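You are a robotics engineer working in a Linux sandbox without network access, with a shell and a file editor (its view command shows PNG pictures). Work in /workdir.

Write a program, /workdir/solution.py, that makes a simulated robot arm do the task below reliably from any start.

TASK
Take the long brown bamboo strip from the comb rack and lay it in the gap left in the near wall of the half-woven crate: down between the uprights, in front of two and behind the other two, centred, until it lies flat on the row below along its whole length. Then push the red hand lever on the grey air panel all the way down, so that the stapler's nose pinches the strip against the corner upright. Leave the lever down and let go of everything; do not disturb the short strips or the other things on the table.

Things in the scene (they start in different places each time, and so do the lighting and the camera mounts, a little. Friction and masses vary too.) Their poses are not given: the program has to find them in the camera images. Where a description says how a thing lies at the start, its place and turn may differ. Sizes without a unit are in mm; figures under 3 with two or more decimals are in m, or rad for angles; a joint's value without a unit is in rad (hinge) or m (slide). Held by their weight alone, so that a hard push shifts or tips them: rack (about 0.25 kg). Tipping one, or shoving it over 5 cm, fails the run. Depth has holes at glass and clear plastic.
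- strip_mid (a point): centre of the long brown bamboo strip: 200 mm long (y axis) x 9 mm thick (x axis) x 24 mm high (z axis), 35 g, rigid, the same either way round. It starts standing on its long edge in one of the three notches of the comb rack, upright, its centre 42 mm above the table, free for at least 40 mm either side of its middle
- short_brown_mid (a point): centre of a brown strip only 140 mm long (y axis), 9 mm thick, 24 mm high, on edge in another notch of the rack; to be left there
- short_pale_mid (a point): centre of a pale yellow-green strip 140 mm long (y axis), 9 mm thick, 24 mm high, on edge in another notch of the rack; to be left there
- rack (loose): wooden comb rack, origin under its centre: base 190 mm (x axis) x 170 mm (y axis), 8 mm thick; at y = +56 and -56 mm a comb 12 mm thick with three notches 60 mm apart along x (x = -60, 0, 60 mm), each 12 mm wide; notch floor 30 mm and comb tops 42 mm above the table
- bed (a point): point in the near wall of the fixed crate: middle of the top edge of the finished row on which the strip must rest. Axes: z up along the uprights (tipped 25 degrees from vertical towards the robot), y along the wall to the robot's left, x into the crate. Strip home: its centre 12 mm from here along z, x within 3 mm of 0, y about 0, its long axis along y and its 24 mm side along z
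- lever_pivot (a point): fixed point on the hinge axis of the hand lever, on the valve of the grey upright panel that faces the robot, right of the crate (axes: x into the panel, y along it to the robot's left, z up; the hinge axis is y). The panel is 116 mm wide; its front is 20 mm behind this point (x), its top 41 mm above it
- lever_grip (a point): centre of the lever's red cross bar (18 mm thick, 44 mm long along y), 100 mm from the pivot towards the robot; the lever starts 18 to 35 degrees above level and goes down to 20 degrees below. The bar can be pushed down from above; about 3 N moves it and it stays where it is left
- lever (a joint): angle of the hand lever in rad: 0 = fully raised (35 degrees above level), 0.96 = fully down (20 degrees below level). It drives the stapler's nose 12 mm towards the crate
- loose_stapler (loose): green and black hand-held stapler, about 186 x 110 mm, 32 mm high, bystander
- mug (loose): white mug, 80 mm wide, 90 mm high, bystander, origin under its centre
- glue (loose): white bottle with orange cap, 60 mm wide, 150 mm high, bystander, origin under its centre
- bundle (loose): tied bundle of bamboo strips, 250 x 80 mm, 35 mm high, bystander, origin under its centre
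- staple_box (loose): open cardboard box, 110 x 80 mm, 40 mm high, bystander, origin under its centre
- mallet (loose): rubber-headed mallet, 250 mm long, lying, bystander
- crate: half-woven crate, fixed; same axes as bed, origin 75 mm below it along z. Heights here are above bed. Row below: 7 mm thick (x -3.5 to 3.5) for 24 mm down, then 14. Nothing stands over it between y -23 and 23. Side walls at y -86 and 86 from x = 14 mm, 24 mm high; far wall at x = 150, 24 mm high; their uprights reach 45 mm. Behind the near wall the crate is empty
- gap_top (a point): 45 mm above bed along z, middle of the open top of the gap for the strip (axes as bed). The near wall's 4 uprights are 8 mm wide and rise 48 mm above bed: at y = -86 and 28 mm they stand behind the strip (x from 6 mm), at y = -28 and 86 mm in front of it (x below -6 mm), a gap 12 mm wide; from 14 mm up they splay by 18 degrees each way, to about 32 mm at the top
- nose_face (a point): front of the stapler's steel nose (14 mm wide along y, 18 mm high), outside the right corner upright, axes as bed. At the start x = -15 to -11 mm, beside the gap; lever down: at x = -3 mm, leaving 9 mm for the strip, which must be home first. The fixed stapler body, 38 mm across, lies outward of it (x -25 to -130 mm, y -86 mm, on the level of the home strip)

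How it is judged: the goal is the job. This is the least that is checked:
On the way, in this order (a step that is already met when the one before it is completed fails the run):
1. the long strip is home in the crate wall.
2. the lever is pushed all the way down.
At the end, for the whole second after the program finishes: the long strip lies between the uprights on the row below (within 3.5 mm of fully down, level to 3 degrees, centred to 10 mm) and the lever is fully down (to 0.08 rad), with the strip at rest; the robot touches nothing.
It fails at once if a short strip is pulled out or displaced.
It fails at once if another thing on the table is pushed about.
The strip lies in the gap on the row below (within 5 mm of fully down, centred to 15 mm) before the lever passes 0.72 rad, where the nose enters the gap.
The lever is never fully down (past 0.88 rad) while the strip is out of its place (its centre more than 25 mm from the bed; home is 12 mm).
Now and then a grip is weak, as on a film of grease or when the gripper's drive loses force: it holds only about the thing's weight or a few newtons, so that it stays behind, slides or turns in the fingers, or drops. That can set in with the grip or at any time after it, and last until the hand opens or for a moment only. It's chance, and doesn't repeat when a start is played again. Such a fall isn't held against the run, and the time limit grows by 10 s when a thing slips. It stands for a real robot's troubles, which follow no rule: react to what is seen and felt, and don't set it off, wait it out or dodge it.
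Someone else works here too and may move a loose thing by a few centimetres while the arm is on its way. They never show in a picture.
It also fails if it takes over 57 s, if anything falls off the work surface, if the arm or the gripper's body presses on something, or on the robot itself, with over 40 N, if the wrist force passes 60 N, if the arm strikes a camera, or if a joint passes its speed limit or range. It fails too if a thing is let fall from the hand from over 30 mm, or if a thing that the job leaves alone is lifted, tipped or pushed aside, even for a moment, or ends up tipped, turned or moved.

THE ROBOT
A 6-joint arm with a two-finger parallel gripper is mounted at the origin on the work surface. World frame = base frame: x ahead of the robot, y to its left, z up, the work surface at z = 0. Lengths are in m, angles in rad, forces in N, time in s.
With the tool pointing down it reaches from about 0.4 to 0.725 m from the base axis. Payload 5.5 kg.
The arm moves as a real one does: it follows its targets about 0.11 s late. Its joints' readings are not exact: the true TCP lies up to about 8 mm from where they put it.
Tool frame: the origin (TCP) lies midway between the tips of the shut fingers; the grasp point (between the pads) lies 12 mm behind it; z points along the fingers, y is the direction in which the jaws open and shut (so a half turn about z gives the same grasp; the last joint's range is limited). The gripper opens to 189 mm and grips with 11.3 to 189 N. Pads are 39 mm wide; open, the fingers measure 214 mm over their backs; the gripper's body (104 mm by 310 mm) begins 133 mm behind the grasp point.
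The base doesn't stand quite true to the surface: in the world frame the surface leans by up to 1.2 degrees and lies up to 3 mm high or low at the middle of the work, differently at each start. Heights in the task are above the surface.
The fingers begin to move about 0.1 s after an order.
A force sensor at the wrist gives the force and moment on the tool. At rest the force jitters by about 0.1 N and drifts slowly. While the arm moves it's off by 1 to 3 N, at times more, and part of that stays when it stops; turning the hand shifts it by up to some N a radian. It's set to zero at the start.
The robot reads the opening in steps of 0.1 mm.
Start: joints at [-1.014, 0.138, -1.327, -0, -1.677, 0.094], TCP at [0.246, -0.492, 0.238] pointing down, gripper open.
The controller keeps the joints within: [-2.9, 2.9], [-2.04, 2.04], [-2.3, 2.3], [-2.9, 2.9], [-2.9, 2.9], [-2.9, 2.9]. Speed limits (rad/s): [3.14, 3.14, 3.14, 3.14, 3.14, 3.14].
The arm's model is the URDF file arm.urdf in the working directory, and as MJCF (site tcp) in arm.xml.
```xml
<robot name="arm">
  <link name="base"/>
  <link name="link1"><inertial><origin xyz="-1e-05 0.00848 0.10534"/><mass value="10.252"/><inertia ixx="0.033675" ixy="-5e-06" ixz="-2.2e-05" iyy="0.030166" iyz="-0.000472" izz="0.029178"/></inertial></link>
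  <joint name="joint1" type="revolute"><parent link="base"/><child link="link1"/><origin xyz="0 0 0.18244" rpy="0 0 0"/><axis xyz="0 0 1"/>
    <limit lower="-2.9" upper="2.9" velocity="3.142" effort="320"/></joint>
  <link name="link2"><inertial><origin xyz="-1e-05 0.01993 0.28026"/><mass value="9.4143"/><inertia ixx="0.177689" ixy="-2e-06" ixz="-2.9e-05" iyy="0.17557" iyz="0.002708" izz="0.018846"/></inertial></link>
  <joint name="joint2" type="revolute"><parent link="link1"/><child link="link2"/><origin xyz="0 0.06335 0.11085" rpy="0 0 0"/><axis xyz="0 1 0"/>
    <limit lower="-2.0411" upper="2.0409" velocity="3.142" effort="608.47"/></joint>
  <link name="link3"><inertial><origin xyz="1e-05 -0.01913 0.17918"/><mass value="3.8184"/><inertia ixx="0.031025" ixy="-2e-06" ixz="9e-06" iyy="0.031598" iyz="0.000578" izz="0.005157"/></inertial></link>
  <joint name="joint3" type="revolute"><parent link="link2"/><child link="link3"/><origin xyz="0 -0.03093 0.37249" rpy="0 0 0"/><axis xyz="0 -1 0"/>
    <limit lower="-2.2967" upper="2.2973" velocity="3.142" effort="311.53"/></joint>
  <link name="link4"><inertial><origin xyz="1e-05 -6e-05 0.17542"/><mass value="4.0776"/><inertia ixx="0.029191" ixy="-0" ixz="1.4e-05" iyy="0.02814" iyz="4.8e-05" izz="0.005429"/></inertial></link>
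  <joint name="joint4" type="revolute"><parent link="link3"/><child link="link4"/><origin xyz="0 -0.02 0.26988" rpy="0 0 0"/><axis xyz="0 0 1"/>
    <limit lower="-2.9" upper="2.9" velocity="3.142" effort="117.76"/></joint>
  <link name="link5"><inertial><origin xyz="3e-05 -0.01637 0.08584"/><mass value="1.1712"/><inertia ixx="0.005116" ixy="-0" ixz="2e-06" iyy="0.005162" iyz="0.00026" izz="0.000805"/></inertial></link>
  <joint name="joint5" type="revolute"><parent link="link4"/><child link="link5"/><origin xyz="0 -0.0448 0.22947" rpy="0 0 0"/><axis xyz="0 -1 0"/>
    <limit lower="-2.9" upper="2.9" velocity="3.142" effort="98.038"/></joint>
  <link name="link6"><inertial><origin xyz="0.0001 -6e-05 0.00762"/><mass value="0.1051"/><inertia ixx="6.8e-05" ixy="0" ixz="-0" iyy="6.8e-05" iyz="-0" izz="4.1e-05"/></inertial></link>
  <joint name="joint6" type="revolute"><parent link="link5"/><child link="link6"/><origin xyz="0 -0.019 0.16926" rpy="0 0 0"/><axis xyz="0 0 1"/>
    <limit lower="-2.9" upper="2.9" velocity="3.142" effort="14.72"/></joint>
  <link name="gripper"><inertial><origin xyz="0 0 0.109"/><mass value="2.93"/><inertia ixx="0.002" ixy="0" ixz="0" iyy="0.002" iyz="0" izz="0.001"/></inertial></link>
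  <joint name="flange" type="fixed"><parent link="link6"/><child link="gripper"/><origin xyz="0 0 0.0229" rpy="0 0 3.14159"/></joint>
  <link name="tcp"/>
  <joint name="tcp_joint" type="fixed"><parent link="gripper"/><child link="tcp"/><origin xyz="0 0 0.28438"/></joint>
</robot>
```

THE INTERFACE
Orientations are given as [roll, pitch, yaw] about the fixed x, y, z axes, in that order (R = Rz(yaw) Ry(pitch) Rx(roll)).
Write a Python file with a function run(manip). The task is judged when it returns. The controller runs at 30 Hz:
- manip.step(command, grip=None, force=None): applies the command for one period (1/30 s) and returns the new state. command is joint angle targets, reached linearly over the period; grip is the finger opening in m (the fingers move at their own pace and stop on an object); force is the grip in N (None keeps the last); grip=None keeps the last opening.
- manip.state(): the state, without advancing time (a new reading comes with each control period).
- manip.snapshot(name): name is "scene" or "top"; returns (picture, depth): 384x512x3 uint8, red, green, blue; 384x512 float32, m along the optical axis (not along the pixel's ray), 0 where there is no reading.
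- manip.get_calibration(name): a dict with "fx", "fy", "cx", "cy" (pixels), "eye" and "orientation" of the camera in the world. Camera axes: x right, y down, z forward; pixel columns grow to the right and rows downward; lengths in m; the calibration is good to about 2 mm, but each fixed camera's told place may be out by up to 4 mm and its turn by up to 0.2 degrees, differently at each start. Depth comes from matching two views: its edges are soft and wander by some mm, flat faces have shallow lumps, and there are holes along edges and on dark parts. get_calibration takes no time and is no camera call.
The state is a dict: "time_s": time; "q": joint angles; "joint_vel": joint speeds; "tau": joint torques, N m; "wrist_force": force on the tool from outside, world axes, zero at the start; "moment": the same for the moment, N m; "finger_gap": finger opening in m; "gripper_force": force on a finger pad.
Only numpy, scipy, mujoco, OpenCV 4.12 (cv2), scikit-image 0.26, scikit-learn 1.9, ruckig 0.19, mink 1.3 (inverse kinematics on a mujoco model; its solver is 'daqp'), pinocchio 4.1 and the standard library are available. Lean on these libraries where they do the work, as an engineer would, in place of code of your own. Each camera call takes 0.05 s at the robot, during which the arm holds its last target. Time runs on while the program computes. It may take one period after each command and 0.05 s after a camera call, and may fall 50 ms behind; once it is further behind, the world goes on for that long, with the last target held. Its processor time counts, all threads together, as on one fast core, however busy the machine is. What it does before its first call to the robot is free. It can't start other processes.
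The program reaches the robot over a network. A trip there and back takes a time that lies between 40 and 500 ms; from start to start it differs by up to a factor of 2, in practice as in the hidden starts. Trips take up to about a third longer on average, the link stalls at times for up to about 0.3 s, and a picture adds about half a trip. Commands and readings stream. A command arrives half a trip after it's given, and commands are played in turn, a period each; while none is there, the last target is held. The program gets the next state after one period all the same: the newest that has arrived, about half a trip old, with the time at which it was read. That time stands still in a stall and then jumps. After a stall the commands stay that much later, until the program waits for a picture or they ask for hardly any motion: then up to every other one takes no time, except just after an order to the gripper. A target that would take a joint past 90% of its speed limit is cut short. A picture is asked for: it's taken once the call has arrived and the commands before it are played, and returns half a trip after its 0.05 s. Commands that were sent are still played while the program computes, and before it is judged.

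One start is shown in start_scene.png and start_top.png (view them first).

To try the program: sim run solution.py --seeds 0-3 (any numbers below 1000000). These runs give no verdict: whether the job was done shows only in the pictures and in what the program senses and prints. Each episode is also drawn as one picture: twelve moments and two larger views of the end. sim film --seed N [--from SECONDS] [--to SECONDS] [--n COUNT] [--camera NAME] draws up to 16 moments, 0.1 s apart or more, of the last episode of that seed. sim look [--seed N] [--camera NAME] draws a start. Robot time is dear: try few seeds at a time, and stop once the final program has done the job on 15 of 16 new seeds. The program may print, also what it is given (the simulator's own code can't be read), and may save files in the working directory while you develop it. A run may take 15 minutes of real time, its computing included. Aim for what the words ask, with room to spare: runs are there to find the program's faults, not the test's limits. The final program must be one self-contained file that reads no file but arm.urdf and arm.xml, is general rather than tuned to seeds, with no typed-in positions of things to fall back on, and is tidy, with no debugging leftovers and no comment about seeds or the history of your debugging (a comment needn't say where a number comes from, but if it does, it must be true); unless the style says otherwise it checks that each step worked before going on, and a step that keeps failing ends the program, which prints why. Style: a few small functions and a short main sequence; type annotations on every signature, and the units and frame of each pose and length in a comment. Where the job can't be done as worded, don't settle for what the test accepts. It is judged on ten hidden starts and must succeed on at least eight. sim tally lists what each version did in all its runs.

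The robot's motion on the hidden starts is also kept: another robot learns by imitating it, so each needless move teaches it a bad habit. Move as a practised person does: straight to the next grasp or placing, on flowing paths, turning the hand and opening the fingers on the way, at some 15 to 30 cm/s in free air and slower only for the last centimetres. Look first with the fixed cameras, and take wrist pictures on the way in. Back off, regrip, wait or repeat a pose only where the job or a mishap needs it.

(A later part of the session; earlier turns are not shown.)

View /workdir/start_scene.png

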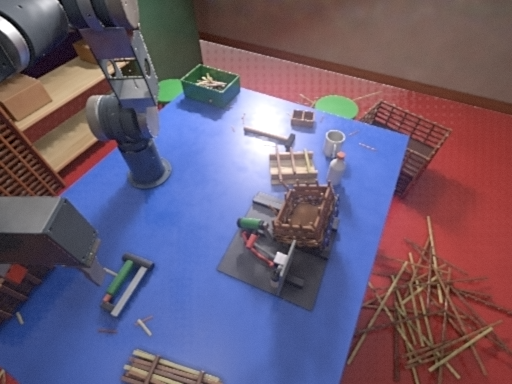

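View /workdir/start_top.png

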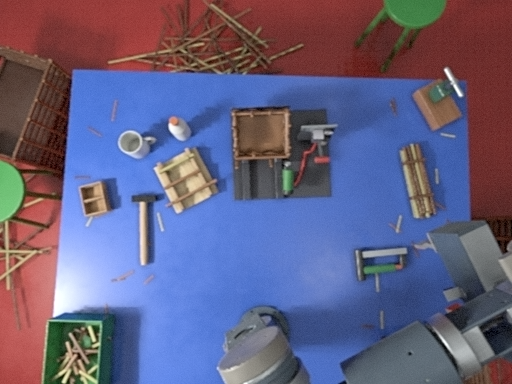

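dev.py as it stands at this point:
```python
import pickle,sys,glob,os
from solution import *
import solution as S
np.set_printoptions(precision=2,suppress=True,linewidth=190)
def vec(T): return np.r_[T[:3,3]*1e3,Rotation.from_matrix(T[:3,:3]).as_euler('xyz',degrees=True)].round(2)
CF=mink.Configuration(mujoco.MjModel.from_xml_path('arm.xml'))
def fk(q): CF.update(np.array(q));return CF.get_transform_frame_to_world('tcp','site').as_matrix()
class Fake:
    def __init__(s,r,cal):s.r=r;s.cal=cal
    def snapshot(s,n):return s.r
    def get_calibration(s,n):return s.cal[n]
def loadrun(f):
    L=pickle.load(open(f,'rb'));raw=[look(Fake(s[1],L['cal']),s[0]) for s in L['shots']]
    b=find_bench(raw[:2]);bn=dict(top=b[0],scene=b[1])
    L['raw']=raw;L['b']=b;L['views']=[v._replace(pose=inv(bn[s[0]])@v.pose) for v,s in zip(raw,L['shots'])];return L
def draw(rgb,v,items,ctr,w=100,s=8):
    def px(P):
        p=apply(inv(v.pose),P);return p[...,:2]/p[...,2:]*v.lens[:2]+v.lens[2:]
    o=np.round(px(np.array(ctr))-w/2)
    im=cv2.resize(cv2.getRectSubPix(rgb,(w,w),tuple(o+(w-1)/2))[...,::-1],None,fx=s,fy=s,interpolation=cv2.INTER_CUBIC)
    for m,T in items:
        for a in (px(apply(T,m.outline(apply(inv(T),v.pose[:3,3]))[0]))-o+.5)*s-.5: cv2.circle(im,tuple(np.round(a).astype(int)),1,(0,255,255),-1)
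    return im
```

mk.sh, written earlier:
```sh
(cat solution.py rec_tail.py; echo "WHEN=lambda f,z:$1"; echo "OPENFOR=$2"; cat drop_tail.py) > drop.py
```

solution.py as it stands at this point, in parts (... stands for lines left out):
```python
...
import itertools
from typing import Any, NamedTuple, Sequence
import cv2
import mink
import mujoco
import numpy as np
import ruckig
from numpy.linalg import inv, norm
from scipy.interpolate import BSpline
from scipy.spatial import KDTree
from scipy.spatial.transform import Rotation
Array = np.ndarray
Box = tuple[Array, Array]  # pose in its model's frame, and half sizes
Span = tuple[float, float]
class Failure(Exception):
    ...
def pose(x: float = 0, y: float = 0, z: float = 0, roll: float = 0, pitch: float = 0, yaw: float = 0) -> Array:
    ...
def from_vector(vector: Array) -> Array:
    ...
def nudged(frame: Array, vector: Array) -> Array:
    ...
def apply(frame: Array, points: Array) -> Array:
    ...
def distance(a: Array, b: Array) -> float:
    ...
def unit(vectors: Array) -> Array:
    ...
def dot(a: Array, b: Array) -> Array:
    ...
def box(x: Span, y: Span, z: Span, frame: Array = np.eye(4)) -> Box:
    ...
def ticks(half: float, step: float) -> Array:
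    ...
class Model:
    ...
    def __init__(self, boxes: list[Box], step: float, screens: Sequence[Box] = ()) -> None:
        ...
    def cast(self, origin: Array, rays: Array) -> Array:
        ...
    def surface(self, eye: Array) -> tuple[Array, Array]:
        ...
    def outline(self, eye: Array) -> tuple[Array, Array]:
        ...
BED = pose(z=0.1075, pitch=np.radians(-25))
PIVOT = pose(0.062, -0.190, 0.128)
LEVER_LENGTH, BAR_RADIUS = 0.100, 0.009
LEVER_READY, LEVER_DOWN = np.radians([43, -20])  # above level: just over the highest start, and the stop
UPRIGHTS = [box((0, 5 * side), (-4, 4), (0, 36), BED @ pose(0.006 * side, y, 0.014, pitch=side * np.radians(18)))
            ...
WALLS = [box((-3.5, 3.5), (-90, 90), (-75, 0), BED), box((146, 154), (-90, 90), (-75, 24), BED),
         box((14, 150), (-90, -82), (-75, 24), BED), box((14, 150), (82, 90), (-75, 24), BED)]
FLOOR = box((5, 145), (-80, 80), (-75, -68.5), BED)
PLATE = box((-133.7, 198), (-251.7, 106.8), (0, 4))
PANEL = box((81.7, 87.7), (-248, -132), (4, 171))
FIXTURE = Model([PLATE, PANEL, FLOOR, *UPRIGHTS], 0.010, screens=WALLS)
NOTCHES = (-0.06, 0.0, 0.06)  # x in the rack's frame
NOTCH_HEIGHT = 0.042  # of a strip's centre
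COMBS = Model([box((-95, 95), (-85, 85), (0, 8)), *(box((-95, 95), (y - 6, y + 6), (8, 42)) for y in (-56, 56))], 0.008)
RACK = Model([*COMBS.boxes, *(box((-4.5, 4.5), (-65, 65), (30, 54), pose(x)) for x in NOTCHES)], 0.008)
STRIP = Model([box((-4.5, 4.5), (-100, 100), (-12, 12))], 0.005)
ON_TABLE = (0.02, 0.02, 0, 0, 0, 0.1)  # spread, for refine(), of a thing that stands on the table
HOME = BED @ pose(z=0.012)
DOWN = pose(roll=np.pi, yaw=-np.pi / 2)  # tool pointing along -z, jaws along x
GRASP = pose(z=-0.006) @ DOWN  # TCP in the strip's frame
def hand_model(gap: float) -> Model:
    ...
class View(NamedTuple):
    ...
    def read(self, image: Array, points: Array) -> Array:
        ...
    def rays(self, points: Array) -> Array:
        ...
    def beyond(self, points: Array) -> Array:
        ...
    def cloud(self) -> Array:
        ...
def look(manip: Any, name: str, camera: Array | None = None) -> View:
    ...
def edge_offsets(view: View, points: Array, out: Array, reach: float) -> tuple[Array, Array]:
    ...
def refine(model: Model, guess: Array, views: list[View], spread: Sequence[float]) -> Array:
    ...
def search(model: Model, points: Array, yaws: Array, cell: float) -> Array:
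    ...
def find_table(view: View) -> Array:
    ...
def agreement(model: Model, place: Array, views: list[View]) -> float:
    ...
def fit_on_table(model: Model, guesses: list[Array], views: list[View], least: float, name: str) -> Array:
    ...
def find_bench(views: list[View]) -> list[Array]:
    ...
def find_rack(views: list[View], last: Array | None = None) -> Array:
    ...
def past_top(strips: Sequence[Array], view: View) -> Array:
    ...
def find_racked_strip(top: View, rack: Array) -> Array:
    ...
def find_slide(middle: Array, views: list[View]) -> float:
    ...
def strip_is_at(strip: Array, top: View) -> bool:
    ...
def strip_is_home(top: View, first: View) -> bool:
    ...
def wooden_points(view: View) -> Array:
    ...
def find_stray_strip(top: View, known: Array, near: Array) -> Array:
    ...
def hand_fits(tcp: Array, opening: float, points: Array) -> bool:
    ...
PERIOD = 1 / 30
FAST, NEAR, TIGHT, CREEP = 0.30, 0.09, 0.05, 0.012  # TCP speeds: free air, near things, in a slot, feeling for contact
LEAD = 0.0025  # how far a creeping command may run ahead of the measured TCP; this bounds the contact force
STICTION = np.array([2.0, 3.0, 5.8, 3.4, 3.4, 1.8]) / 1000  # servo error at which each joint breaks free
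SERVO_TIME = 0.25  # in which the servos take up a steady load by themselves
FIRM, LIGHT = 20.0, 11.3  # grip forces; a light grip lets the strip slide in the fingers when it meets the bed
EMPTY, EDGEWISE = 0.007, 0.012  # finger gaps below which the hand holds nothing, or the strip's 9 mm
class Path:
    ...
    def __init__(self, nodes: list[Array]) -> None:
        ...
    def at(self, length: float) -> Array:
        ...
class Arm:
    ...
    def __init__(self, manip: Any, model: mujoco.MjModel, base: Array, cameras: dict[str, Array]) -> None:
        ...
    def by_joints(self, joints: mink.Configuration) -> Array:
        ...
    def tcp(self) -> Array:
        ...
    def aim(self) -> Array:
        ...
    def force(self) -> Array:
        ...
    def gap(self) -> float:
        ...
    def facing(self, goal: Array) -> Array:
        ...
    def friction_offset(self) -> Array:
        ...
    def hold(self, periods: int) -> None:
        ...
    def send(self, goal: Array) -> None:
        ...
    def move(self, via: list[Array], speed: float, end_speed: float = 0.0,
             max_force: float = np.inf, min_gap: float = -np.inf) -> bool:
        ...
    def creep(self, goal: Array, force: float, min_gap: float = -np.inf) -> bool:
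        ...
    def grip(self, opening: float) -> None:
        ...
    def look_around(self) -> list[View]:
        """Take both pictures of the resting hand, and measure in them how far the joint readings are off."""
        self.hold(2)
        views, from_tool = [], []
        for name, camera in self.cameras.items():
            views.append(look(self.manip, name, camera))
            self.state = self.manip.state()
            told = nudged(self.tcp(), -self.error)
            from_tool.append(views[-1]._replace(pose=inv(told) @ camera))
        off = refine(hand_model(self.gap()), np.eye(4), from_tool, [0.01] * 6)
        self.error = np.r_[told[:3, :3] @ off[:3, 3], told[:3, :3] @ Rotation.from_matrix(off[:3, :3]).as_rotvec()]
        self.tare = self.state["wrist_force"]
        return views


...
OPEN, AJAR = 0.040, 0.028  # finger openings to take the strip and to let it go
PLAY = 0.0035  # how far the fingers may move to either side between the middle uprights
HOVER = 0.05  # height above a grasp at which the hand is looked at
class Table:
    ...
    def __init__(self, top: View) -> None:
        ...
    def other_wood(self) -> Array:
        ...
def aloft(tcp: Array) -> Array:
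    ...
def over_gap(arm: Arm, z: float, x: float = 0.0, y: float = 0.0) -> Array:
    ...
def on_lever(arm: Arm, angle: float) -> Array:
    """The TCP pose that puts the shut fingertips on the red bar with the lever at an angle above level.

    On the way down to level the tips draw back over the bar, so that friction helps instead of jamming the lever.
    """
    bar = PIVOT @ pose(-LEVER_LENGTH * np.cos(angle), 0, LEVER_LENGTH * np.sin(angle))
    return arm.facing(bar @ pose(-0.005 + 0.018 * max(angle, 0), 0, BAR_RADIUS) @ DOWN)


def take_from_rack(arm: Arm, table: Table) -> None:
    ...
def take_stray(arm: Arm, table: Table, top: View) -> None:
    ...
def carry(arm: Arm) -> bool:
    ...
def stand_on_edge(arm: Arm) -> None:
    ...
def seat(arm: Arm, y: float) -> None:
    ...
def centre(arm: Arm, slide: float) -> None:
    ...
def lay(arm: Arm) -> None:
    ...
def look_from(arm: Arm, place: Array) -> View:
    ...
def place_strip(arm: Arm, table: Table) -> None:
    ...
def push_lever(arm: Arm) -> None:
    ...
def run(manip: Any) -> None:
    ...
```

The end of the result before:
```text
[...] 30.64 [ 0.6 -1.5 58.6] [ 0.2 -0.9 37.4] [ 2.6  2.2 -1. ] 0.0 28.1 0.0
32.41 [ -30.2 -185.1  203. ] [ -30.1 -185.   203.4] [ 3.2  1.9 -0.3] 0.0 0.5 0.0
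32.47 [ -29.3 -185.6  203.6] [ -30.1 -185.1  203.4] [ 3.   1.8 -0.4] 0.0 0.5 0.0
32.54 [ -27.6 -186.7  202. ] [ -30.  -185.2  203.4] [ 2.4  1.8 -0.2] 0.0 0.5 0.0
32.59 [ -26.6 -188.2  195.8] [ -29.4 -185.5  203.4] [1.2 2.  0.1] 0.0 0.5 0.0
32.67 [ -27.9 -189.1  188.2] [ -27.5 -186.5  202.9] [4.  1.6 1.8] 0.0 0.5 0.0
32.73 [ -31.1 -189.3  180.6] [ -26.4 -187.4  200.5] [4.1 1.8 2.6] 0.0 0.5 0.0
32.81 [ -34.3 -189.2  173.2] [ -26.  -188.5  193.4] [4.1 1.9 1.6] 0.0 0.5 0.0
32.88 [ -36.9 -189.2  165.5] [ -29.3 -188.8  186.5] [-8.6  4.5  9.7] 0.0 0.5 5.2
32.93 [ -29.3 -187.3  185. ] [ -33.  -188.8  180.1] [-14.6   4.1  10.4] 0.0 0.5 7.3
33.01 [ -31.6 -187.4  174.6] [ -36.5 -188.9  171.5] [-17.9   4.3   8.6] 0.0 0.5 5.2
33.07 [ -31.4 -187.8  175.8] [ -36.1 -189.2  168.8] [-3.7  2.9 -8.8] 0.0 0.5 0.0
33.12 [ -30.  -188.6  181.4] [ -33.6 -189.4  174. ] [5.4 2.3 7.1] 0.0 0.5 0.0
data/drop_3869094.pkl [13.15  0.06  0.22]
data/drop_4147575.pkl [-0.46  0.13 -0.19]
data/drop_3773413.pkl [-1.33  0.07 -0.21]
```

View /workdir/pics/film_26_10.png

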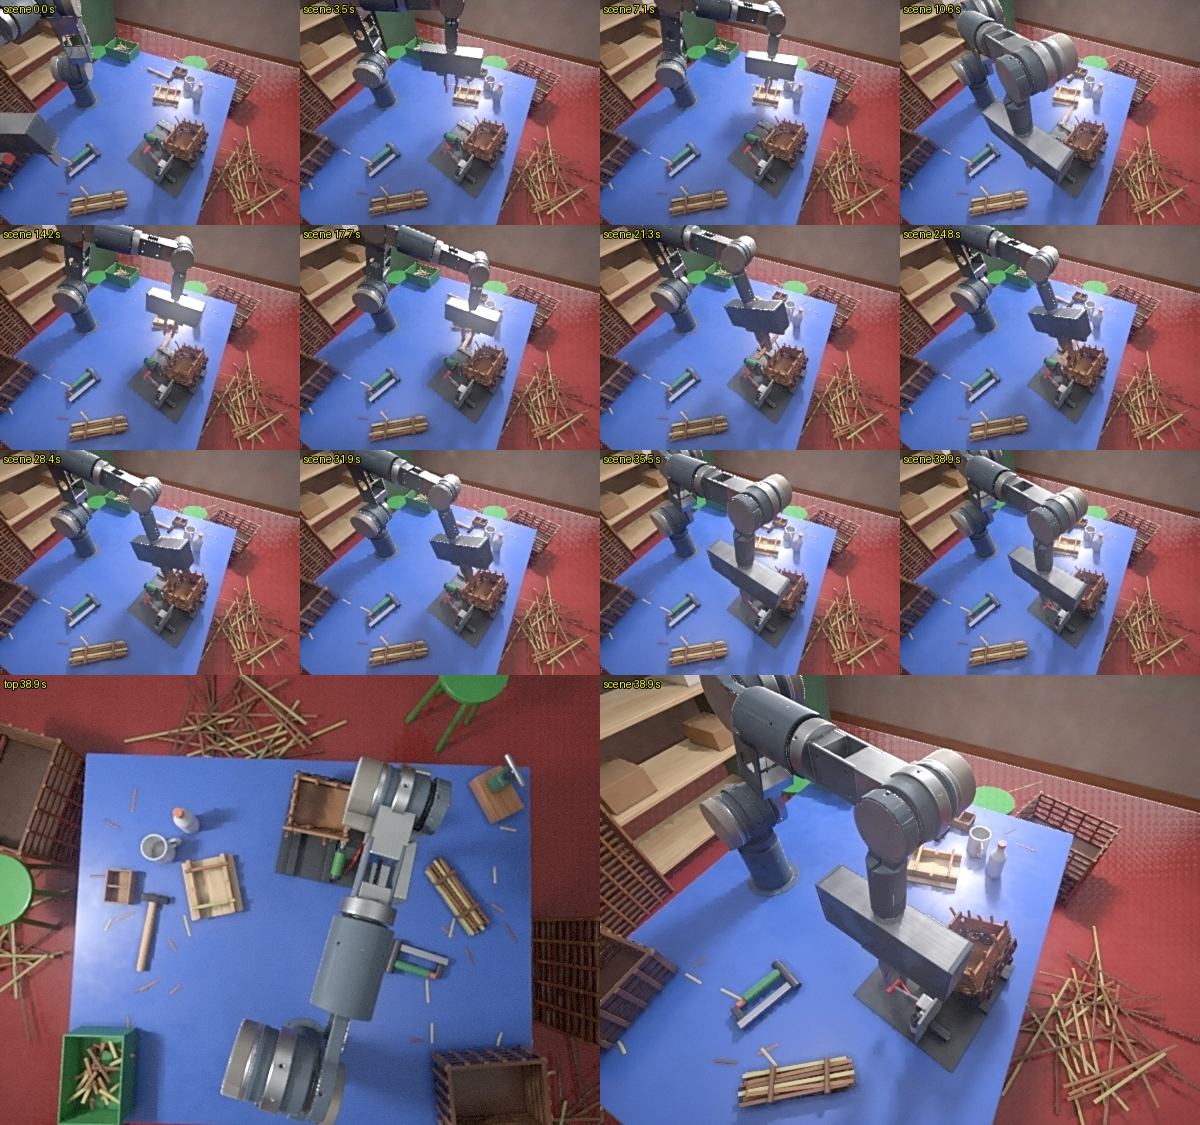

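```bash
cd /workdir; sed -i 's/-0.005 + 0.018 \* max(angle, 0)/-0.006 + 0.017 * max(angle, 0)/' solution.py; cat > t18.py <<'E'
from dev import *
for f in sorted(glob.glob('data/probe_*')):
    L=loadrun(f);V=L['views']
    if len(V)<5 or 'base' in L: continue
    base=inv(L['b'][0]);told=[base@fk(L['shots'][k][2]['q']) for k in(3,4)];vs=[v._replace(pose=inv(t)@v.pose) for v,t in zip(V[3:5],told)];R=told[1][:3,:3];out=[]
    for sd in(.01,.006,.003):
        off=refine(hand_model(.009),np.eye(4),vs,[.01]*3+[sd]*3);e=np.r_[R@off[:3,3],R@Rotation.from_matrix(off[:3,:3]).as_rotvec()]
        p={k:vec(inv(HOME)@nudged(base@fk(q),e))[:3] for k,q in L['probe'].items()};out.append(np.array([p['x+'][0]+p['x-'][0],p['y+'][1]+p['y-'][1]])/2)
    print(f,*out)
E
python3 t18.py; sh mk.sh 'z>.040' 10; sim run drop.py --seeds 4; sh mk.sh 'f>.97' 5; sim run drop.py --seeds 11;  sh mk.sh 'z>.085' 5; sim run drop.py --seeds 5
```

```text
data/probe_3666506.pkl [-0.77 -0.12] [-0.9  -0.17] [-1.36 -0.38]
data/probe_3708947.pkl [0.33 0.48] [0.22 0.49] [-0.07  0.51]
data/probe_3773413.pkl [-0.58  0.98] [-0.73  0.94] [-0.98  0.68]
data/probe_3828193.pkl [0.86 0.2 ] [0.8  0.19] [0.42 0.17]
seed 4: ran (28.96 s, 0.95 s of it while the program computed)
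  peaks (forces smoothed over 0.04 s; joint_speed as a share of its limit): {'wrist_N': 25.06, 'joint_speed': 0.42}
  printed:
      find_rack [-268.1  411.1    0.     0.     0.   -11.2]
      find_racked_strip [-61.5   1.2  42.   -0.    0.   -0. ]
      find_rack [-268.6  409.5    0.     0.    -0.   -11.3]
    DROP at [-0.33  0.42  0.04]
      move cut 7.7333 [-277.2  346.5  180.2] [ 0.9 -2.   0.8] 0.0004
    The strip may not be home; looking for it.
      strip_is_home False
      find_rack [-268.9  411.3    0.     0.     0.   -11.5]
      find_rack [-269.7  409.5    0.     0.     0.   -11. ]
      find_slide -0.002
      creep True 21.7-22.3 [ 0.5  0.1 -4.8] [-14.    1.7  21.7] 0.0089
      find_slide -0.003
      strip_is_home True
      creep True 26.3-26.9 [ -0.7  -0.  -10.1] [-4.5  2.  15.4] 0.0004
    Done: the strip is home and the lever is down.
    data/drop_3773413.pkl
seed 4 drawn, picture: /workdir/pics/film_27_4.png
1 run
seed 11: ran (33.62 s, 0.98 s of it while the program computed)
  peaks (forces smoothed over 0.04 s; joint_speed as a share of its limit): {'wrist_N': 24.78, 'joint_speed': 0.42}
  printed:
      find_rack [-146.4  338.8    0.     0.     0.   -35.8]
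      find_racked_strip [60.2  0.9 42.   0.   0.   0.1]
      find_rack [-146.4  338.7   -0.     0.     0.   -35.5]
    DROP at [-0.04  0.01  0.19]
      find_slide 0.013
      move cut 9.3667 [-35.8  -3.8 179.1] [-0.2  0.3  0.1] 0.0004
      move cut 9.4833 [-35.8  -3.8 179. ] [-0.2  0.4 -0.1] 0.0004
      find_slide -0.014
      strip_is_home False
    The strip may not be home; looking for it.
      find_slide -0.012
      strip_is_home False
      find_rack [-147.   339.3    0.     0.     0.   -35.3]
      find_slide -0.002
      find_stray_strip [ -6.2  -8.6 114.6  -1.5   0.    0.5]
      creep False 16.9-19.9 [-0.4  0.  -0.4] [-0.1 -0.6 -0.4] 0.04
      find_slide -0.009
      creep True 23.3-24.4 [ 0.1 -0.2 -2.8] [-13.6   1.6  14.9] 0.009
      find_slide 0.002
      strip_is_home True
      creep True 30.7-31.5 [-0.2  0.5 -8.3] [-1.1 -1.5 16.9] 0.0005
    Done: the strip is home and the lever is down.
    data/drop_3584716.pkl
seed 11 drawn, picture: /workdir/pics/film_28_11.png
1 run
seed 5: ran (27.8 s, 0.93 s of it while the program computed)
  peaks (forces smoothed over 0.04 s; joint_speed as a share of its limit): {'wrist_N': 26.82, 'joint_speed': 0.43}
  printed:
      find_rack [-238.1  201.2    0.     0.     0.   -39.7]
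      find_racked_strip [-0.1  7.  42.   0.  -0.  -0. ]
      find_rack [-238.8  202.1    0.     0.     0.   -39.5]
    DROP at [-0.23  0.21  0.09]
      move cut 7.8833 [-157.5  122.5  204.7] [ 1.8 -2.2  0.6] 0.0004
    The strip may not be home; looking for it.
      strip_is_home False
      find_rack [-238.   201.1    0.     0.     0.   -39.8]
      find_rack [-238.8  201.8    0.     0.     0.   -39.4]
      find_slide 0.0
      creep True 20.2-20.7 [ 0.4  0.1 -7.6] [-13.8   2.7  20.7] 0.0089
      find_slide 0.004
      strip_is_home True
      creep True 24.9-25.7 [-0.4  0.5 -9.5] [-0.3 -1.8 18.6] 0.0005
    Done: the strip is home and the lever is down.
    data/drop_3708947.pkl
seed 5 drawn, picture: /workdir/pics/film_29_5.png
1 run
```

```bash
cd /workdir; sed -i 's/from_tool, \[0.01\] \* 6)/from_tool, [0.01] * 3 + [0.005] * 3)/' solution.py; sh mk.sh 'f>.04' 5; sim run drop.py --seeds 12;  sh mk.sh 'f>.62' 5; sim run drop.py --seeds 13; wc -l solution.py; awk 'length>120{print FILENAME": "FNR}' solution.py; sed -n '125,160p;275,800p' solution.py
```

```text
seed 12: ran (38.95 s, 1.21 s of it while the program computed)
  peaks (forces smoothed over 0.04 s; joint_speed as a share of its limit): {'wrist_N': 26.27, 'joint_speed': 0.31}
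  printed:
      find_rack [-255.   287.2    0.     0.    -0.    28.2]
      find_racked_strip [ 0.2  6.  42.   0.   0.   0. ]
      find_rack [-253.4  287.5    0.    -0.    -0.    27.8]
    DROP at [-0.25  0.28  0.14]
      move cut 8.45 [-142.4  133.8  212.2] [ 0.1 -1.1 -0.6] 0.0004
    The strip may not be home; looking for it.
      strip_is_home False
      find_rack [-254.7  287.7    0.     0.    -0.    27.8]
      find_slide -0.007
      find_stray_strip [-259.4  241.6   41.6   -0.7    0.     4.1]
      hand_fits True
      creep True 15.6-16.5 [ -0.2  -0.2 -18. ] [ 1.8 -2.4 10.9] 0.04
    The strip may not be home; looking for it.
      strip_is_home False
      find_rack [-254.4  287.7    0.     0.    -0.    28. ]
      find_slide 0.001
      find_stray_strip [-255.7  242.7   41.5    0.6    0.  -173.8]
      hand_fits True
      creep True 25.4-26.3 [ -0.3   0.  -17.5] [ 1.7 -1.9 10.5] 0.04
    The strip may not be home; looking for it.
      strip_is_home False
      find_rack [-254.5  287.6    0.     0.    -0.    28. ]
      find_slide 0.007
      find_stray_strip [-255.3  241.9   40.8    0.1    0.  -173.4]
      hand_fits True
      creep True 35.5-36.3 [ -0.1  -0.2 -18.6] [ 1.  -0.8 11.6] 0.04
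    Stopped: the strip is not home after four tries.
    data/drop_3643102.pkl
seed 12 drawn, picture: /workdir/pics/film_30_12.png
1 run
seed 13: ran (12.38 s, 0.62 s of it while the program computed)
  peaks (forces smoothed over 0.04 s; joint_speed as a share of its limit): {'wrist_N': 3.92, 'joint_speed': 0.32}
  printed:
      find_rack [-236.1  227.3    0.     0.     0.   -15.5]
      find_racked_strip [-60.2   1.5  42.    0.    0.    0.1]
      find_rack [-236.2  226.3    0.     0.    -0.   -15.4]
    DROP at [-0.13  0.08  0.21]
      move cut 8.6917 [-42.7   6.5 199.9] [ 0.8 -1.2  0.4] 0.0004
    The strip may not be home; looking for it.
      strip_is_home False
      find_rack [-236.   227.3    0.     0.     0.   -15.3]
      find_slide 0.02
      find_stray_strip [ -5.6  83.1  24.3 -16.4   0.    5.9]
      hand_fits False
    Stopped: the dropped strip lies where the hand cannot get at its middle.
    data/drop_4097941.pkl
seed 13 drawn, picture: /workdir/pics/film_31_13.png
1 run
746 solution.py
# ---------------------------------------------------------------- shapes of the things

BED = pose(z=0.1075, pitch=np.radians(-25))
PIVOT = pose(0.062, -0.190, 0.128)
LEVER_LENGTH, BAR_RADIUS = 0.100, 0.009
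LEVER_READY, LEVER_DOWN = np.radians([43, -20])  # above level: just over the highest start, and the stop
UPRIGHTS = [box((0, 5 * side), (-4, 4), (0, 36), BED @ pose(0.006 * side, y, 0.014, pitch=side * np.radians(18)))
            for y, side in ((-0.086, 1), (-0.028, -1), (0.028, 1), (0.086, -1))]
WALLS = [box((-3.5, 3.5), (-90, 90), (-75, 0), BED), box((146, 154), (-90, 90), (-75, 24), BED),
         box((14, 150), (-90, -82), (-75, 24), BED), box((14, 150), (82, 90), (-75, 24), BED)]
FLOOR = box((5, 145), (-80, 80), (-75, -68.5), BED)
PLATE = box((-133.7, 198), (-251.7, 106.8), (0, 4))
PANEL = box((81.7, 87.7), (-248, -132), (4, 171))
FIXTURE = Model([PLATE, PANEL, FLOOR, *UPRIGHTS], 0.010, screens=WALLS)

NOTCHES = (-0.06, 0.0, 0.06)  # x in the rack's frame
NOTCH_HEIGHT = 0.042  # of a strip's centre
COMBS = Model([box((-95, 95), (-85, 85), (0, 8)), *(box((-95, 95), (y - 6, y + 6), (8, 42)) for y in (-56, 56))], 0.008)
RACK = Model([*COMBS.boxes, *(box((-4.5, 4.5), (-65, 65), (30, 54), pose(x)) for x in NOTCHES)], 0.008)
STRIP = Model([box((-4.5, 4.5), (-100, 100), (-12, 12))], 0.005)
ON_TABLE = (0.02, 0.02, 0, 0, 0, 0.1)  # spread, for refine(), of a thing that stands on the table
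HOME = BED @ pose(z=0.012)

DOWN = pose(roll=np.pi, yaw=-np.pi / 2)  # tool pointing along -z, jaws along x
GRASP = pose(z=-0.006) @ DOWN  # TCP in the strip's frame


def hand_model(gap: float) -> Model:
    """The gripper's body and its two bent fingers at an opening, in the tool frame."""
    boxes = [box((-35.3, 35.3), (-155, 155), (-284.4, -162))]
    for turn in (0, np.pi):
        pad = pose(yaw=turn) @ pose(y=gap / 2)
        boxes += [box((-19.5, 19.5), (0, 12.5), (-48, 0), pad),
                  box((-19.5, 19.5), (0, 12.5), (-37, 0), pad @ pose(z=-0.048, roll=0.27)),
                  box((-19.5, 19.5), (0, 13.5), (-52, 0), pad @ pose(0, 0.010, -0.085, roll=-0.12))]
    return Model(boxes, 0.008, screens=[box((-30, 30), (-100, 100), (-162, -140))])
        keep = abs(design @ plane - points[:, 2]) < tolerance
    return pose(z=plane[2], roll=plane[1], pitch=-plane[0])


def agreement(model: Model, place: Array, views: list[View]) -> float:
    """The share of a placed model's unhidden surface that the depth pictures confirm."""
    past = np.hstack([view.beyond(apply(place, model.surface(apply(inv(place), view.pose[:3, 3]))[0]))
                      for view in views])
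    return (abs(past) < 0.012).sum() / max(1, (past > -0.012).sum())


def fit_on_table(model: Model, guesses: list[Array], views: list[View], least: float, name: str) -> Array:
    """The best fit, from some guesses, of a thing that stands on the table; it needs the least agreement given."""
    fits = [refine(model, guess, views, ON_TABLE) for guess in guesses]
    shares = [agreement(model, fit, views) for fit in fits]
    if max(shares) < least:
        raise Failure(f"the {name} is not in sight")
    return refine(model, fits[np.argmax(shares)], views, ON_TABLE)


def find_bench(views: list[View]) -> list[Array]:
    """The bench frame's pose in the robot's frame according to each view, the one from above first."""
    tables = [find_table(view) for view in views]
    rough = search(FIXTURE, apply(inv(tables[0]), views[0].cloud()), ticks(np.pi / 4, np.radians(3)), 0.008)
    return [fit_on_table(FIXTURE, [table @ rough], [view], 0.88, "crate") for view, table in zip(views, tables)]


def find_rack(views: list[View], last: Array | None = None) -> Array:
    """The rack's pose, looked for around its last one or else all over the table."""
    near, extent, turn = (np.eye(4), 0.75, np.pi / 2) if last is None else (last, 0.24, 0.5)
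    points = apply(inv(near), np.vstack([view.cloud() for view in views]))
    rough = near @ search(RACK, points[(abs(points[..., :2]) < extent).all(-1)], ticks(turn, np.radians(5)), 0.006)
    return fit_on_table(RACK, [rough] if last is None else [rough, last], views, 0.7, "rack")


def past_top(strips: Sequence[Array], view: View) -> Array:
    """For each strip pose, how far the camera sees past each of some points along the strip's top edge."""
    edges = np.array([np.linspace([x, -0.1, 0.012], [x, 0.1, 0.012], 51) for x in (-0.005, 0, 0.005)])
    return np.fmin.reduce(view.beyond(np.array([apply(strip, edges) for strip in strips])), axis=1)


def find_racked_strip(top: View, rack: Array) -> Array:
    """The long strip's pose in the rack's frame: it is the one that fills its notch's line for 200 mm."""
    options = [rack @ pose(x, 0, NOTCH_HEIGHT) for x in NOTCHES]
    strip = options[np.nanmean(past_top(options, top).clip(0.015, 0.04), 1).argmin()]
    return inv(rack) @ refine(STRIP, strip, [top], (0.001, 0.01, 0, 0, 0, 0.005))


def find_slide(middle: Array, views: list[View]) -> float:
    """How far a strip lies along a frame's y axis, by the ends of the brown ridge that it makes in the pictures."""
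    line, score = apply(middle, np.outer(np.linspace(-0.15, 0.15, 301), [0, 1, 0])), 0
    for view in views:
        across = unit(np.cross(view.rays(line), middle[:3, 1]))[:, None] * [[-0.002], [0.002], [-0.018], [0.018]]
        red, green, blue = view.read(view.colour, line[:, None] + across).T
        ridge = [1, 1, -1, -1] @ np.minimum(red - green, green - blue + 10)
        ridge[view.beyond(line) < -0.04] = np.nan
        rise = np.nan_to_num(np.convolve(ridge, np.sign(np.arange(7, -8, -1)), "valid"))
        score = score + rise[:-200] - rise[200:]
    return (np.argmax(score) - len(score) // 2) / 1000


def strip_is_at(strip: Array, top: View) -> bool:
    """Whether the view from above shows a strip's top edge at a pose. Depth reads so thin an edge a little too far."""
    past = past_top([strip], top)
    past = past[past > -0.1]
    return len(past) > 10 and np.mean(abs(past - 0.006) < 0.012) > 0.65 and np.median(past) > 0.0025


def strip_is_home(top: View, first: View) -> bool:
    """Whether the view from above shows the strip down in the gap and centred; `first` shows the gap empty."""
    change = top._replace(colour=top.colour - first.colour)
    return strip_is_at(HOME, top) and abs(find_slide(HOME @ pose(-0.002, 0, 0.011), [top, change])) < 0.009


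def wooden_points(view: View) -> Array:
    """The brown and tan points that a view shows on and just above the table."""
    points = view.cloud()
    red, green, blue = cv2.split(view.colour)
    return points[(red - blue > 15) & (green - blue > 0.2 * (red - blue)) & (abs(points[..., 2] - 0.11) < 0.12)]


def find_stray_strip(top: View, known: Array, near: Array) -> Array:
    """Find a strip dropped near a point, as wood that is not at the known points.

    Returns the pose of a strip on edge whose top lies where the dropped one's does.
    """
    points = wooden_points(top)
    points = points[norm((points - near)[:, :2], axis=1) < 0.28]
    points = points[KDTree(known).query(points, distance_upper_bound=0.008)[0] > 0.008]
    if len(points) > 40:
        ends = points[np.random.default_rng(0).integers(len(points), size=(2, 400))]
        along, offsets = unit(ends[1] - ends[0] + 1e-9)[:, None], points - ends.mean(0)[:, None]
        inside = (norm(np.cross(offsets, along), axis=-1) < 0.014) & (abs(dot(offsets, along)) < 0.115)
        points = points[inside[inside.sum(1).argmax()]]
    if len(points) <= 40:
        raise Failure("the dropped strip is not in sight")
    for _ in range(3):
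        along = np.linalg.svd(points - points.mean(0), full_matrices=False)[2][0]
        across = unit(np.cross(along, [0, 0, 1]))
        strip = pose(*points.mean(0))
        strip[:3, :3] = np.c_[across, along, np.cross(across, along)]
        _, y, z = apply(inv(strip), points).T
        face = np.percentile(z, 85)
        points = points[z > face - 0.012]
    if np.ptp(y) < 0.15:
        raise Failure("too little of the dropped strip is in sight")
    strip = strip @ pose(y=(y.min() + y.max()) / 2, z=face)
    return strip @ pose(y=find_slide(strip, [top]), z=-0.012)


def hand_fits(tcp: Array, opening: float, points: Array) -> bool:
    """Whether the hand can come down along its axis to a pose without meeting the points."""
    x, y, z = apply(inv(tcp), points[points[..., 2] < 0.22]).T
    fingers = (abs(x) < 0.02) & (abs(abs(y) - opening / 2 - 0.007) < 0.006) & (z < 0)
    body = (abs(x) < 0.05) & (abs(y) < 0.16) & (z < np.where(abs(y) < 0.09, -0.135, -0.155))
    return (fingers | body).sum() < 8


# ---------------------------------------------------------------- moving

PERIOD = 1 / 30
FAST, NEAR, TIGHT, CREEP = 0.30, 0.09, 0.05, 0.012  # TCP speeds: free air, near things, in a slot, feeling for contact
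LEAD = 0.0025  # how far a creeping command may run ahead of the measured TCP; this bounds the contact force
STICTION = np.array([2.0, 3.0, 5.8, 3.4, 3.4, 1.8]) / 1000  # servo error at which each joint breaks free
SERVO_TIME = 0.25  # in which the servos take up a steady load by themselves
FIRM, LIGHT = 20.0, 11.3  # grip forces; a light grip lets the strip slide in the fingers when it meets the bed
EMPTY, EDGEWISE = 0.007, 0.012  # finger gaps below which the hand holds nothing, or the strip's 9 mm


class Path:
    """A smooth curve of poses from the first node to the last, drawn towards those between."""

    def __init__(self, nodes: list[Array]) -> None:
        poses, degree = np.array(nodes), min(3, len(nodes) - 1)
        turns = Rotation.from_matrix(poses[:, :3, :3] @ poses[0, :3, :3].T).as_rotvec()
        knots = np.pad(np.linspace(0, 1, len(nodes) - degree + 1), degree, "edge")
        self.start, self.places = nodes[0], np.linspace(0, 1, 400)
        self.spline = BSpline(knots, np.c_[(poses - poses[0])[:, :3, 3], turns], degree)
        steps = np.diff(self.spline(self.places), axis=0) * [1, 1, 1, 0.2, 0.2, 0.2]  # a radian counts as 0.2 m
        self.lengths = np.r_[0, norm(steps, axis=1).cumsum()]
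        self.length = self.lengths[-1]

    def at(self, length: float) -> Array:
        return nudged(self.start, self.spline(np.interp(length, self.lengths, self.places)))


class Arm:
    """Streams TCP poses to the robot."""

    def __init__(self, manip: Any, model: mujoco.MjModel, base: Array, cameras: dict[str, Array]) -> None:
        self.manip, self.state = manip, manip.state()
        self.target, self.actual = mink.Configuration(model, self.state["q"]), mink.Configuration(model)
        self.task = mink.FrameTask("tcp", "site", position_cost=1.0, orientation_cost=0.3)
        self.limits = [mink.ConfigurationLimit(model, min_distance_from_limits=0.03)]
        self.base, self.cameras = base, cameras  # poses of the robot's frame and of the cameras
        self.error = np.zeros(6)  # shift and turn from where the joints put the TCP to where it was last seen
        self.tare = np.zeros(3)  # wrist force of the free hand, robot's axes
        self.sent = self.target.q  # joint angles of the last command, without the friction offset
        self.heading, self.taken_up = np.zeros(6), np.zeros(6)  # each joint's direction (-1 to 1), now and smoothed
        self.speed = 0.0  # at the end of the last move
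        self.last_held = np.zeros(3)  # TCP position when the closed fingers last had something between them
        self.opening, self.squeeze = self.state["finger_gap"], FIRM

    def by_joints(self, joints: mink.Configuration) -> Array:
        return self.base @ joints.get_transform_frame_to_world("tcp", "site").as_matrix()

    def tcp(self) -> Array:
        """The TCP's pose by the latest joint readings."""
        self.actual.update(self.state["q"])
        return nudged(self.by_joints(self.actual), self.error)

    def aim(self) -> Array:
        """The TCP's pose by the latest command."""
        return nudged(self.by_joints(self.target), self.error)

    def force(self) -> Array:
        return self.base[:3, :3] @ (self.state["wrist_force"] - self.tare)

    def gap(self) -> float:
        return self.state["finger_gap"]

    def facing(self, goal: Array) -> Array:
        """Of a TCP pose and its half turn about the fingers, the nearer one within the last joint's range."""
        (x0, y0, _), (x1, y1, _) = apply(inv(self.base), np.array([self.aim()[:3, 3], goal[:3, 3]]))
        unturned = self.target.q[5] + np.arctan2(y1, x1) - np.arctan2(y0, x0)
        options = np.array([goal, goal @ pose(yaw=np.pi)])
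        turns = Rotation.from_matrix(options[:, :3, :3] @ self.aim()[:3, :3].T).as_rotvec()[:, 2]
        return options[np.argmin(abs(turns) + 10 * (abs(unturned - turns) > 2.6))]

    def friction_offset(self) -> Array:
        """Extra joint angles that carry a reversing joint through its friction, so that the hand keeps its line."""
        self.heading = np.clip(self.heading + (self.target.q - self.sent) / 0.0015, -1, 1)
        self.taken_up += (self.heading - self.taken_up) * PERIOD / SERVO_TIME
        self.sent = self.target.q
        return STICTION * (self.heading - self.taken_up)

    def hold(self, periods: int) -> None:
        for _ in range(periods):
            holding = self.opening == 0 and self.gap() > EMPTY
            self.state = self.manip.step(self.target.q + self.friction_offset(), self.opening, self.squeeze)
            if holding:
                self.last_held = self.tcp()[:3, 3]

    def send(self, goal: Array) -> None:
        """Command a TCP pose for one period."""
        self.task.set_target(mink.SE3.from_matrix(inv(self.base) @ nudged(goal, -self.error)))
        for _ in range(3):
            step = mink.solve_ik(self.target, [self.task], 1.0, "daqp", 1e-6, limits=self.limits)
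            self.target.integrate_inplace(step, 1.0)
        if distance(self.aim(), goal) > 0.005:
            raise Failure("the hand cannot reach where it has to go")
        self.hold(1)

    def move(self, via: list[Array], speed: float, end_speed: float = 0.0,
             max_force: float = np.inf, min_gap: float = -np.inf) -> bool:
        """Sweep to the last pose on a spline shaped by the others. False if the force or the gap cut it short."""
        path = Path([self.aim(), *via])
        timing, plan, now = ruckig.Ruckig(1, PERIOD), ruckig.InputParameter(1), ruckig.OutputParameter(1)
        plan.current_position, plan.current_velocity = [0.0], [self.speed]
        plan.target_position, plan.target_velocity = [path.length], [end_speed]
        plan.max_velocity, plan.max_acceleration, plan.max_jerk = [speed], [0.7], [4.0]
        self.speed, complete = 0.0, True
        while timing.update(plan, now) == ruckig.Result.Working:
            now.pass_to_input(plan)
            self.send(path.at(now.new_position[0]))
            if norm(self.force()) > max_force:
                self.send(self.tcp())
                return False
            if self.gap() < min_gap:
                plan.control_interface, plan.target_velocity, complete = ruckig.ControlInterface.Velocity, [0.0], False
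        if complete:
            self.speed = end_speed
        return complete

    def creep(self, goal: Array, force: float, min_gap: float = -np.inf) -> bool:
        """Feel the way straight towards a pose. True if something pushed back with the force first."""
        path, done = Path([self.aim(), goal]), 0.0
        way, self.speed = unit((goal - self.aim())[:3, 3]), 0.0
        for _ in range(round((3 * path.length / CREEP + 1) / PERIOD)):
            reached = path.length - (goal - self.tcp())[:3, 3] @ way
            if -self.force() @ way > force:
                self.send(path.at(reached))
                return True
            if reached > path.length - 0.0005 or self.gap() < min_gap:
                break
            done = np.clip(reached + LEAD, done, done + CREEP * PERIOD)
            self.send(path.at(done))
        return False

    def grip(self, opening: float) -> None:
        """Move the fingers until they reach an opening or stop on something."""
        self.opening, before = opening, self.gap()
        for _ in range(45):
            last = self.state
            self.hold(1)
            still = self.state["time_s"] > last["time_s"] and abs(self.gap() - last["finger_gap"]) < 0.0002
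            if abs(self.gap() - opening) < 0.003 or (still and abs(self.gap() - before) > 0.003):
                return

    def look_around(self) -> list[View]:
        """Take both pictures of the resting hand, and measure in them how far the joint readings are off."""
        self.hold(2)
        views, from_tool = [], []
        for name, camera in self.cameras.items():
            views.append(look(self.manip, name, camera))
            self.state = self.manip.state()
            told = nudged(self.tcp(), -self.error)
            from_tool.append(views[-1]._replace(pose=inv(told) @ camera))
        off = refine(hand_model(self.gap()), np.eye(4), from_tool, [0.01] * 3 + [0.005] * 3)
        self.error = np.r_[told[:3, :3] @ off[:3, 3], told[:3, :3] @ Rotation.from_matrix(off[:3, :3]).as_rotvec()]
        self.tare = self.state["wrist_force"]
        return views


# ---------------------------------------------------------------- the job

OPEN, AJAR = 0.040, 0.028  # finger openings to take the strip and to let it go
PLAY = 0.0035  # how far the fingers may move to either side between the middle uprights
HOVER = 0.05  # height above a grasp at which the hand is looked at


class Table:
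    """The first view of the table from above, and where the rack and the racked strip are."""

    def __init__(self, top: View) -> None:
        self.top = top
        self.rack = self.first_rack = find_rack([top])
        self.notch = find_racked_strip(top, self.rack)  # the long strip in the rack's frame

    def other_wood(self) -> Array:
        """The wooden points of the first picture less the long strip's, the rack's taken to where it is now."""
        points = wooden_points(self.top)
        local = apply(inv(self.first_rack), points)
        on_rack = (abs(local) < [0.105, 0.125, 0.07]).all(1)
        on_strip = (abs(apply(inv(self.notch), local)) < [0.012, 0.11, 0.03]).all(1)
        return np.vstack([points[~on_rack], apply(self.rack, np.vstack([local[on_rack & ~on_strip], COMBS.faces[0]]))])


def aloft(tcp: Array) -> Array:
    """A TCP pose taken to travelling height, which rises with the crate towards its far wall."""
    return pose(z=0.21 + 0.6 * max(0, tcp[0, 3] + 0.08) - tcp[2, 3]) @ tcp


def over_gap(arm: Arm, z: float, x: float = 0.0, y: float = 0.0) -> Array:
    """The TCP pose that holds the strip this far from home, along the bed's axes."""
    return arm.facing(HOME @ pose(x, y, z) @ GRASP)


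def on_lever(arm: Arm, angle: float) -> Array:
    """The TCP pose that puts the shut fingertips on the red bar with the lever at an angle above level.

    On the way down to level the tips draw back over the bar, so that friction helps instead of jamming the lever.
    """
    bar = PIVOT @ pose(-LEVER_LENGTH * np.cos(angle), 0, LEVER_LENGTH * np.sin(angle))
    return arm.facing(bar @ pose(-0.006 + 0.017 * max(angle, 0), 0, BAR_RADIUS) @ DOWN)


def take_from_rack(arm: Arm, table: Table) -> None:
    """Close the fingers on the middle of the long strip in its notch, after a last look from close above it."""
    hold = inv(table.rack) @ arm.facing(table.rack @ table.notch @ GRASP)  # TCP in the rack's frame
    arm.opening, arm.squeeze = OPEN, FIRM
    for _ in range(3):
        hover = pose(z=HOVER) @ table.rack @ hold
        arm.move([aloft(hover), hover] if distance(hover, arm.aim()) > 0.15 else [hover], FAST)
        table.rack = find_rack(arm.look_around(), table.rack)
        if arm.move([pose(z=z) @ table.rack @ hold for z in (0.045, 0.035, 0.025, 0)], NEAR, max_force=10):
            return arm.grip(0)
    raise Failure("the fingers keep meeting something on their way down to the strip")


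def take_stray(arm: Arm, table: Table, top: View) -> None:
    """Close the fingers on the middle of a strip that is neither in its notch nor home."""
    strip = find_stray_strip(top, table.other_wood(), arm.last_held)
    x, y, z = (inv(HOME) @ strip)[:3, 3]
    if abs(x) < 0.02 and abs(y) < 0.04 and abs(z) < 0.04 and abs(strip[1, 1]) > 0.95:
        grasp = over_gap(arm, max(z, 0), x)
    else:
        grasp = arm.facing(strip @ GRASP)
        if not hand_fits(grasp @ pose(z=-0.018), OPEN, top.cloud()):
            raise Failure("the dropped strip lies where the hand cannot get at its middle")
    arm.opening, arm.squeeze = OPEN, FIRM
    hover = grasp @ pose(z=-0.065)
    arm.move([aloft(arm.aim()), aloft(hover), aloft(hover), hover], FAST)
    arm.look_around()
    arm.move([grasp @ pose(z=-z) for z in (0.05, 0.04, 0.022)], NEAR, CREEP, max_force=10)
    if arm.creep(grasp @ pose(z=min(0, grasp[2, 3] - 0.003)), 6):  # the tips stay 3 mm above the table
        arm.move([arm.aim() @ pose(z=-0.0025)], TIGHT)
        arm.hold(4)
    arm.grip(0)


def carry(arm: Arm) -> bool:
    """Lift the strip out and bring it over the gap. False if it left the fingers."""
    grasp = arm.aim()
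    via = [pose(z=0.07) @ grasp, aloft(grasp), over_gap(arm, 0.12), over_gap(arm, 0.07)]
    return (arm.move([grasp @ pose(z=-0.014)], TIGHT, TIGHT, min_gap=EMPTY)
            and arm.move(via if distance(grasp, HOME) > 0.05 else via[-1:], FAST, min_gap=EMPTY))


def stand_on_edge(arm: Arm) -> None:
    """Roll a strip that is held across its width onto its edge, by running its near side over the front uprights."""
    arm.squeeze = LIGHT
    arm.move([over_gap(arm, z, -0.009) for z in (0.06, 0.052, 0.042)], TIGHT, CREEP)
    arm.creep(over_gap(arm, -0.003, -0.007), 40, min_gap=EDGEWISE)
    if arm.gap() > EDGEWISE:
        raise Failure("the strip does not roll onto its edge")


def seat(arm: Arm, y: float) -> None:
    """Push the strip down the gap until the bed pushes back, with a higher grip if the fingers run out of room."""
    arm.squeeze = LIGHT
    if arm.move([over_gap(arm, z, y=y) for z in (0.012, 0.004)], TIGHT, CREEP, max_force=35, min_gap=EMPTY):
        for _ in range(4):
            if arm.creep(over_gap(arm, -0.004, y=y), 10, min_gap=EMPTY) or arm.gap() < EMPTY:
                return
            arm.grip(AJAR)
            arm.move([over_gap(arm, 0.006, y=y)], TIGHT)
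            arm.hold(4)
            arm.grip(0)


def centre(arm: Arm, slide: float) -> None:
    """Work a strip that lies on the bed, held `slide` off its middle, to the centre in short strokes."""
    for _ in range(6):
        off = arm.tcp()[1, 3] + slide
        if abs(off) < 0.006:
            return
        stroke = np.clip(off / 2, -PLAY, PLAY)
        for opening, y in ((AJAR, stroke), (0.0, -stroke)):
            arm.grip(opening)
            slide = off - arm.tcp()[1, 3]
            arm.move([pose(y=y - arm.aim()[1, 3]) @ arm.aim()], TIGHT)
            arm.hold(8)


def lay(arm: Arm) -> None:
    """Lower the strip between the uprights until the bed pushes back, let go and draw the fingers out."""
    views = arm.look_around()
    slide = find_slide(pose(*(arm.tcp() @ inv(GRASP))[:3, 3]), views)
    if arm.gap() > EDGEWISE:
        stand_on_edge(arm)
    else:
        arm.move([over_gap(arm, z) for z in (0.064, 0.058, 0.05, 0.03)], TIGHT, TIGHT, max_force=15, min_gap=EMPTY)
    seat(arm, np.clip(-slide / 2, -0.002, 0.002))
    if arm.gap() > EMPTY:
        centre(arm, slide)
    arm.grip(AJAR)
    if distance(arm.aim(), BED) < 0.05:
        arm.move([over_gap(arm, 0.05)], NEAR, NEAR)


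def look_from(arm: Arm, place: Array) -> View:
    """Rise, shut the fingers, go to a TCP pose near the lever and return the view from above."""
    arm.opening = 0.0
    rise = [arm.aim() @ pose(z=-0.05)] if distance(arm.aim(), HOME) < 0.1 else [aloft(arm.aim())] * 2
    arm.move([*rise, aloft(place), place] if distance(arm.aim(), place) > 0.15 else [place], FAST)
    return arm.look_around()[0]


def place_strip(arm: Arm, table: Table) -> None:
    """Get the strip home, taking it again after a slip, and end above the lever."""
    take_from_rack(arm, table)
    for tries_left in (3, 2, 1, 0):
        ready, held = on_lever(arm, LEVER_READY), arm.gap() > EMPTY
        if held and carry(arm):
            lay(arm)
            if strip_is_home(look_from(arm, ready), table.top):
                return
        if not tries_left:
            raise Failure("the strip is not home after four tries")
        if held and norm(arm.last_held - (table.rack @ table.notch)[:3, 3]) < 0.02:
            print("The strip stayed in its notch; taking it again.")
            take_from_rack(arm, table)
            continue
        print("The strip may not be home; looking for it.")
        top = look_from(arm, pose(y=-0.1) @ ready)
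        if strip_is_home(top, table.top):
            look_from(arm, ready)
            return
        table.rack = find_rack([top], table.rack)
        if strip_is_at(table.rack @ table.notch, top):
            take_from_rack(arm, table)
        else:
            take_stray(arm, table, top)


def push_lever(arm: Arm) -> None:
    """Push the bar down along its arc until the lever's stop is felt, then lift off."""
    arc = [on_lever(arm, angle) for angle in np.linspace(LEVER_READY, LEVER_DOWN + 0.03, 12)]
    for _ in range(2):
        stopped = arm.move(arc[1:], 0.12, CREEP, max_force=20) and arm.creep(pose(z=-0.012) @ arc[-1], 10)
        if stopped and (arm.tcp() - on_lever(arm, LEVER_DOWN))[2, 3] < 0.005:
            arm.move([pose(z=0.04) @ arm.aim()], FAST)
            return
        arm.move([pose(z=0.02) @ arm.aim(), arc[0]], FAST)
    raise Failure("the lever's stop is not felt where it should be")


def run(manip: Any) -> None:
    cv2.setNumThreads(1)
    model, names = mujoco.MjModel.from_xml_path("arm.xml"), ("top", "scene")
    try:
        views = [look(manip, name) for name in names]
        benches = find_bench(views)
        cameras = {name: inv(bench) @ view.pose for name, bench, view in zip(names, benches, views)}
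        table = Table(views[0]._replace(pose=cameras["top"]))
        arm = Arm(manip, model, inv(benches[0]), cameras)
        place_strip(arm, table)
        push_lever(arm)
        print("Done: the strip is home and the lever is down.")
    except Failure as failure:
        print(f"Stopped: {failure}.")
```

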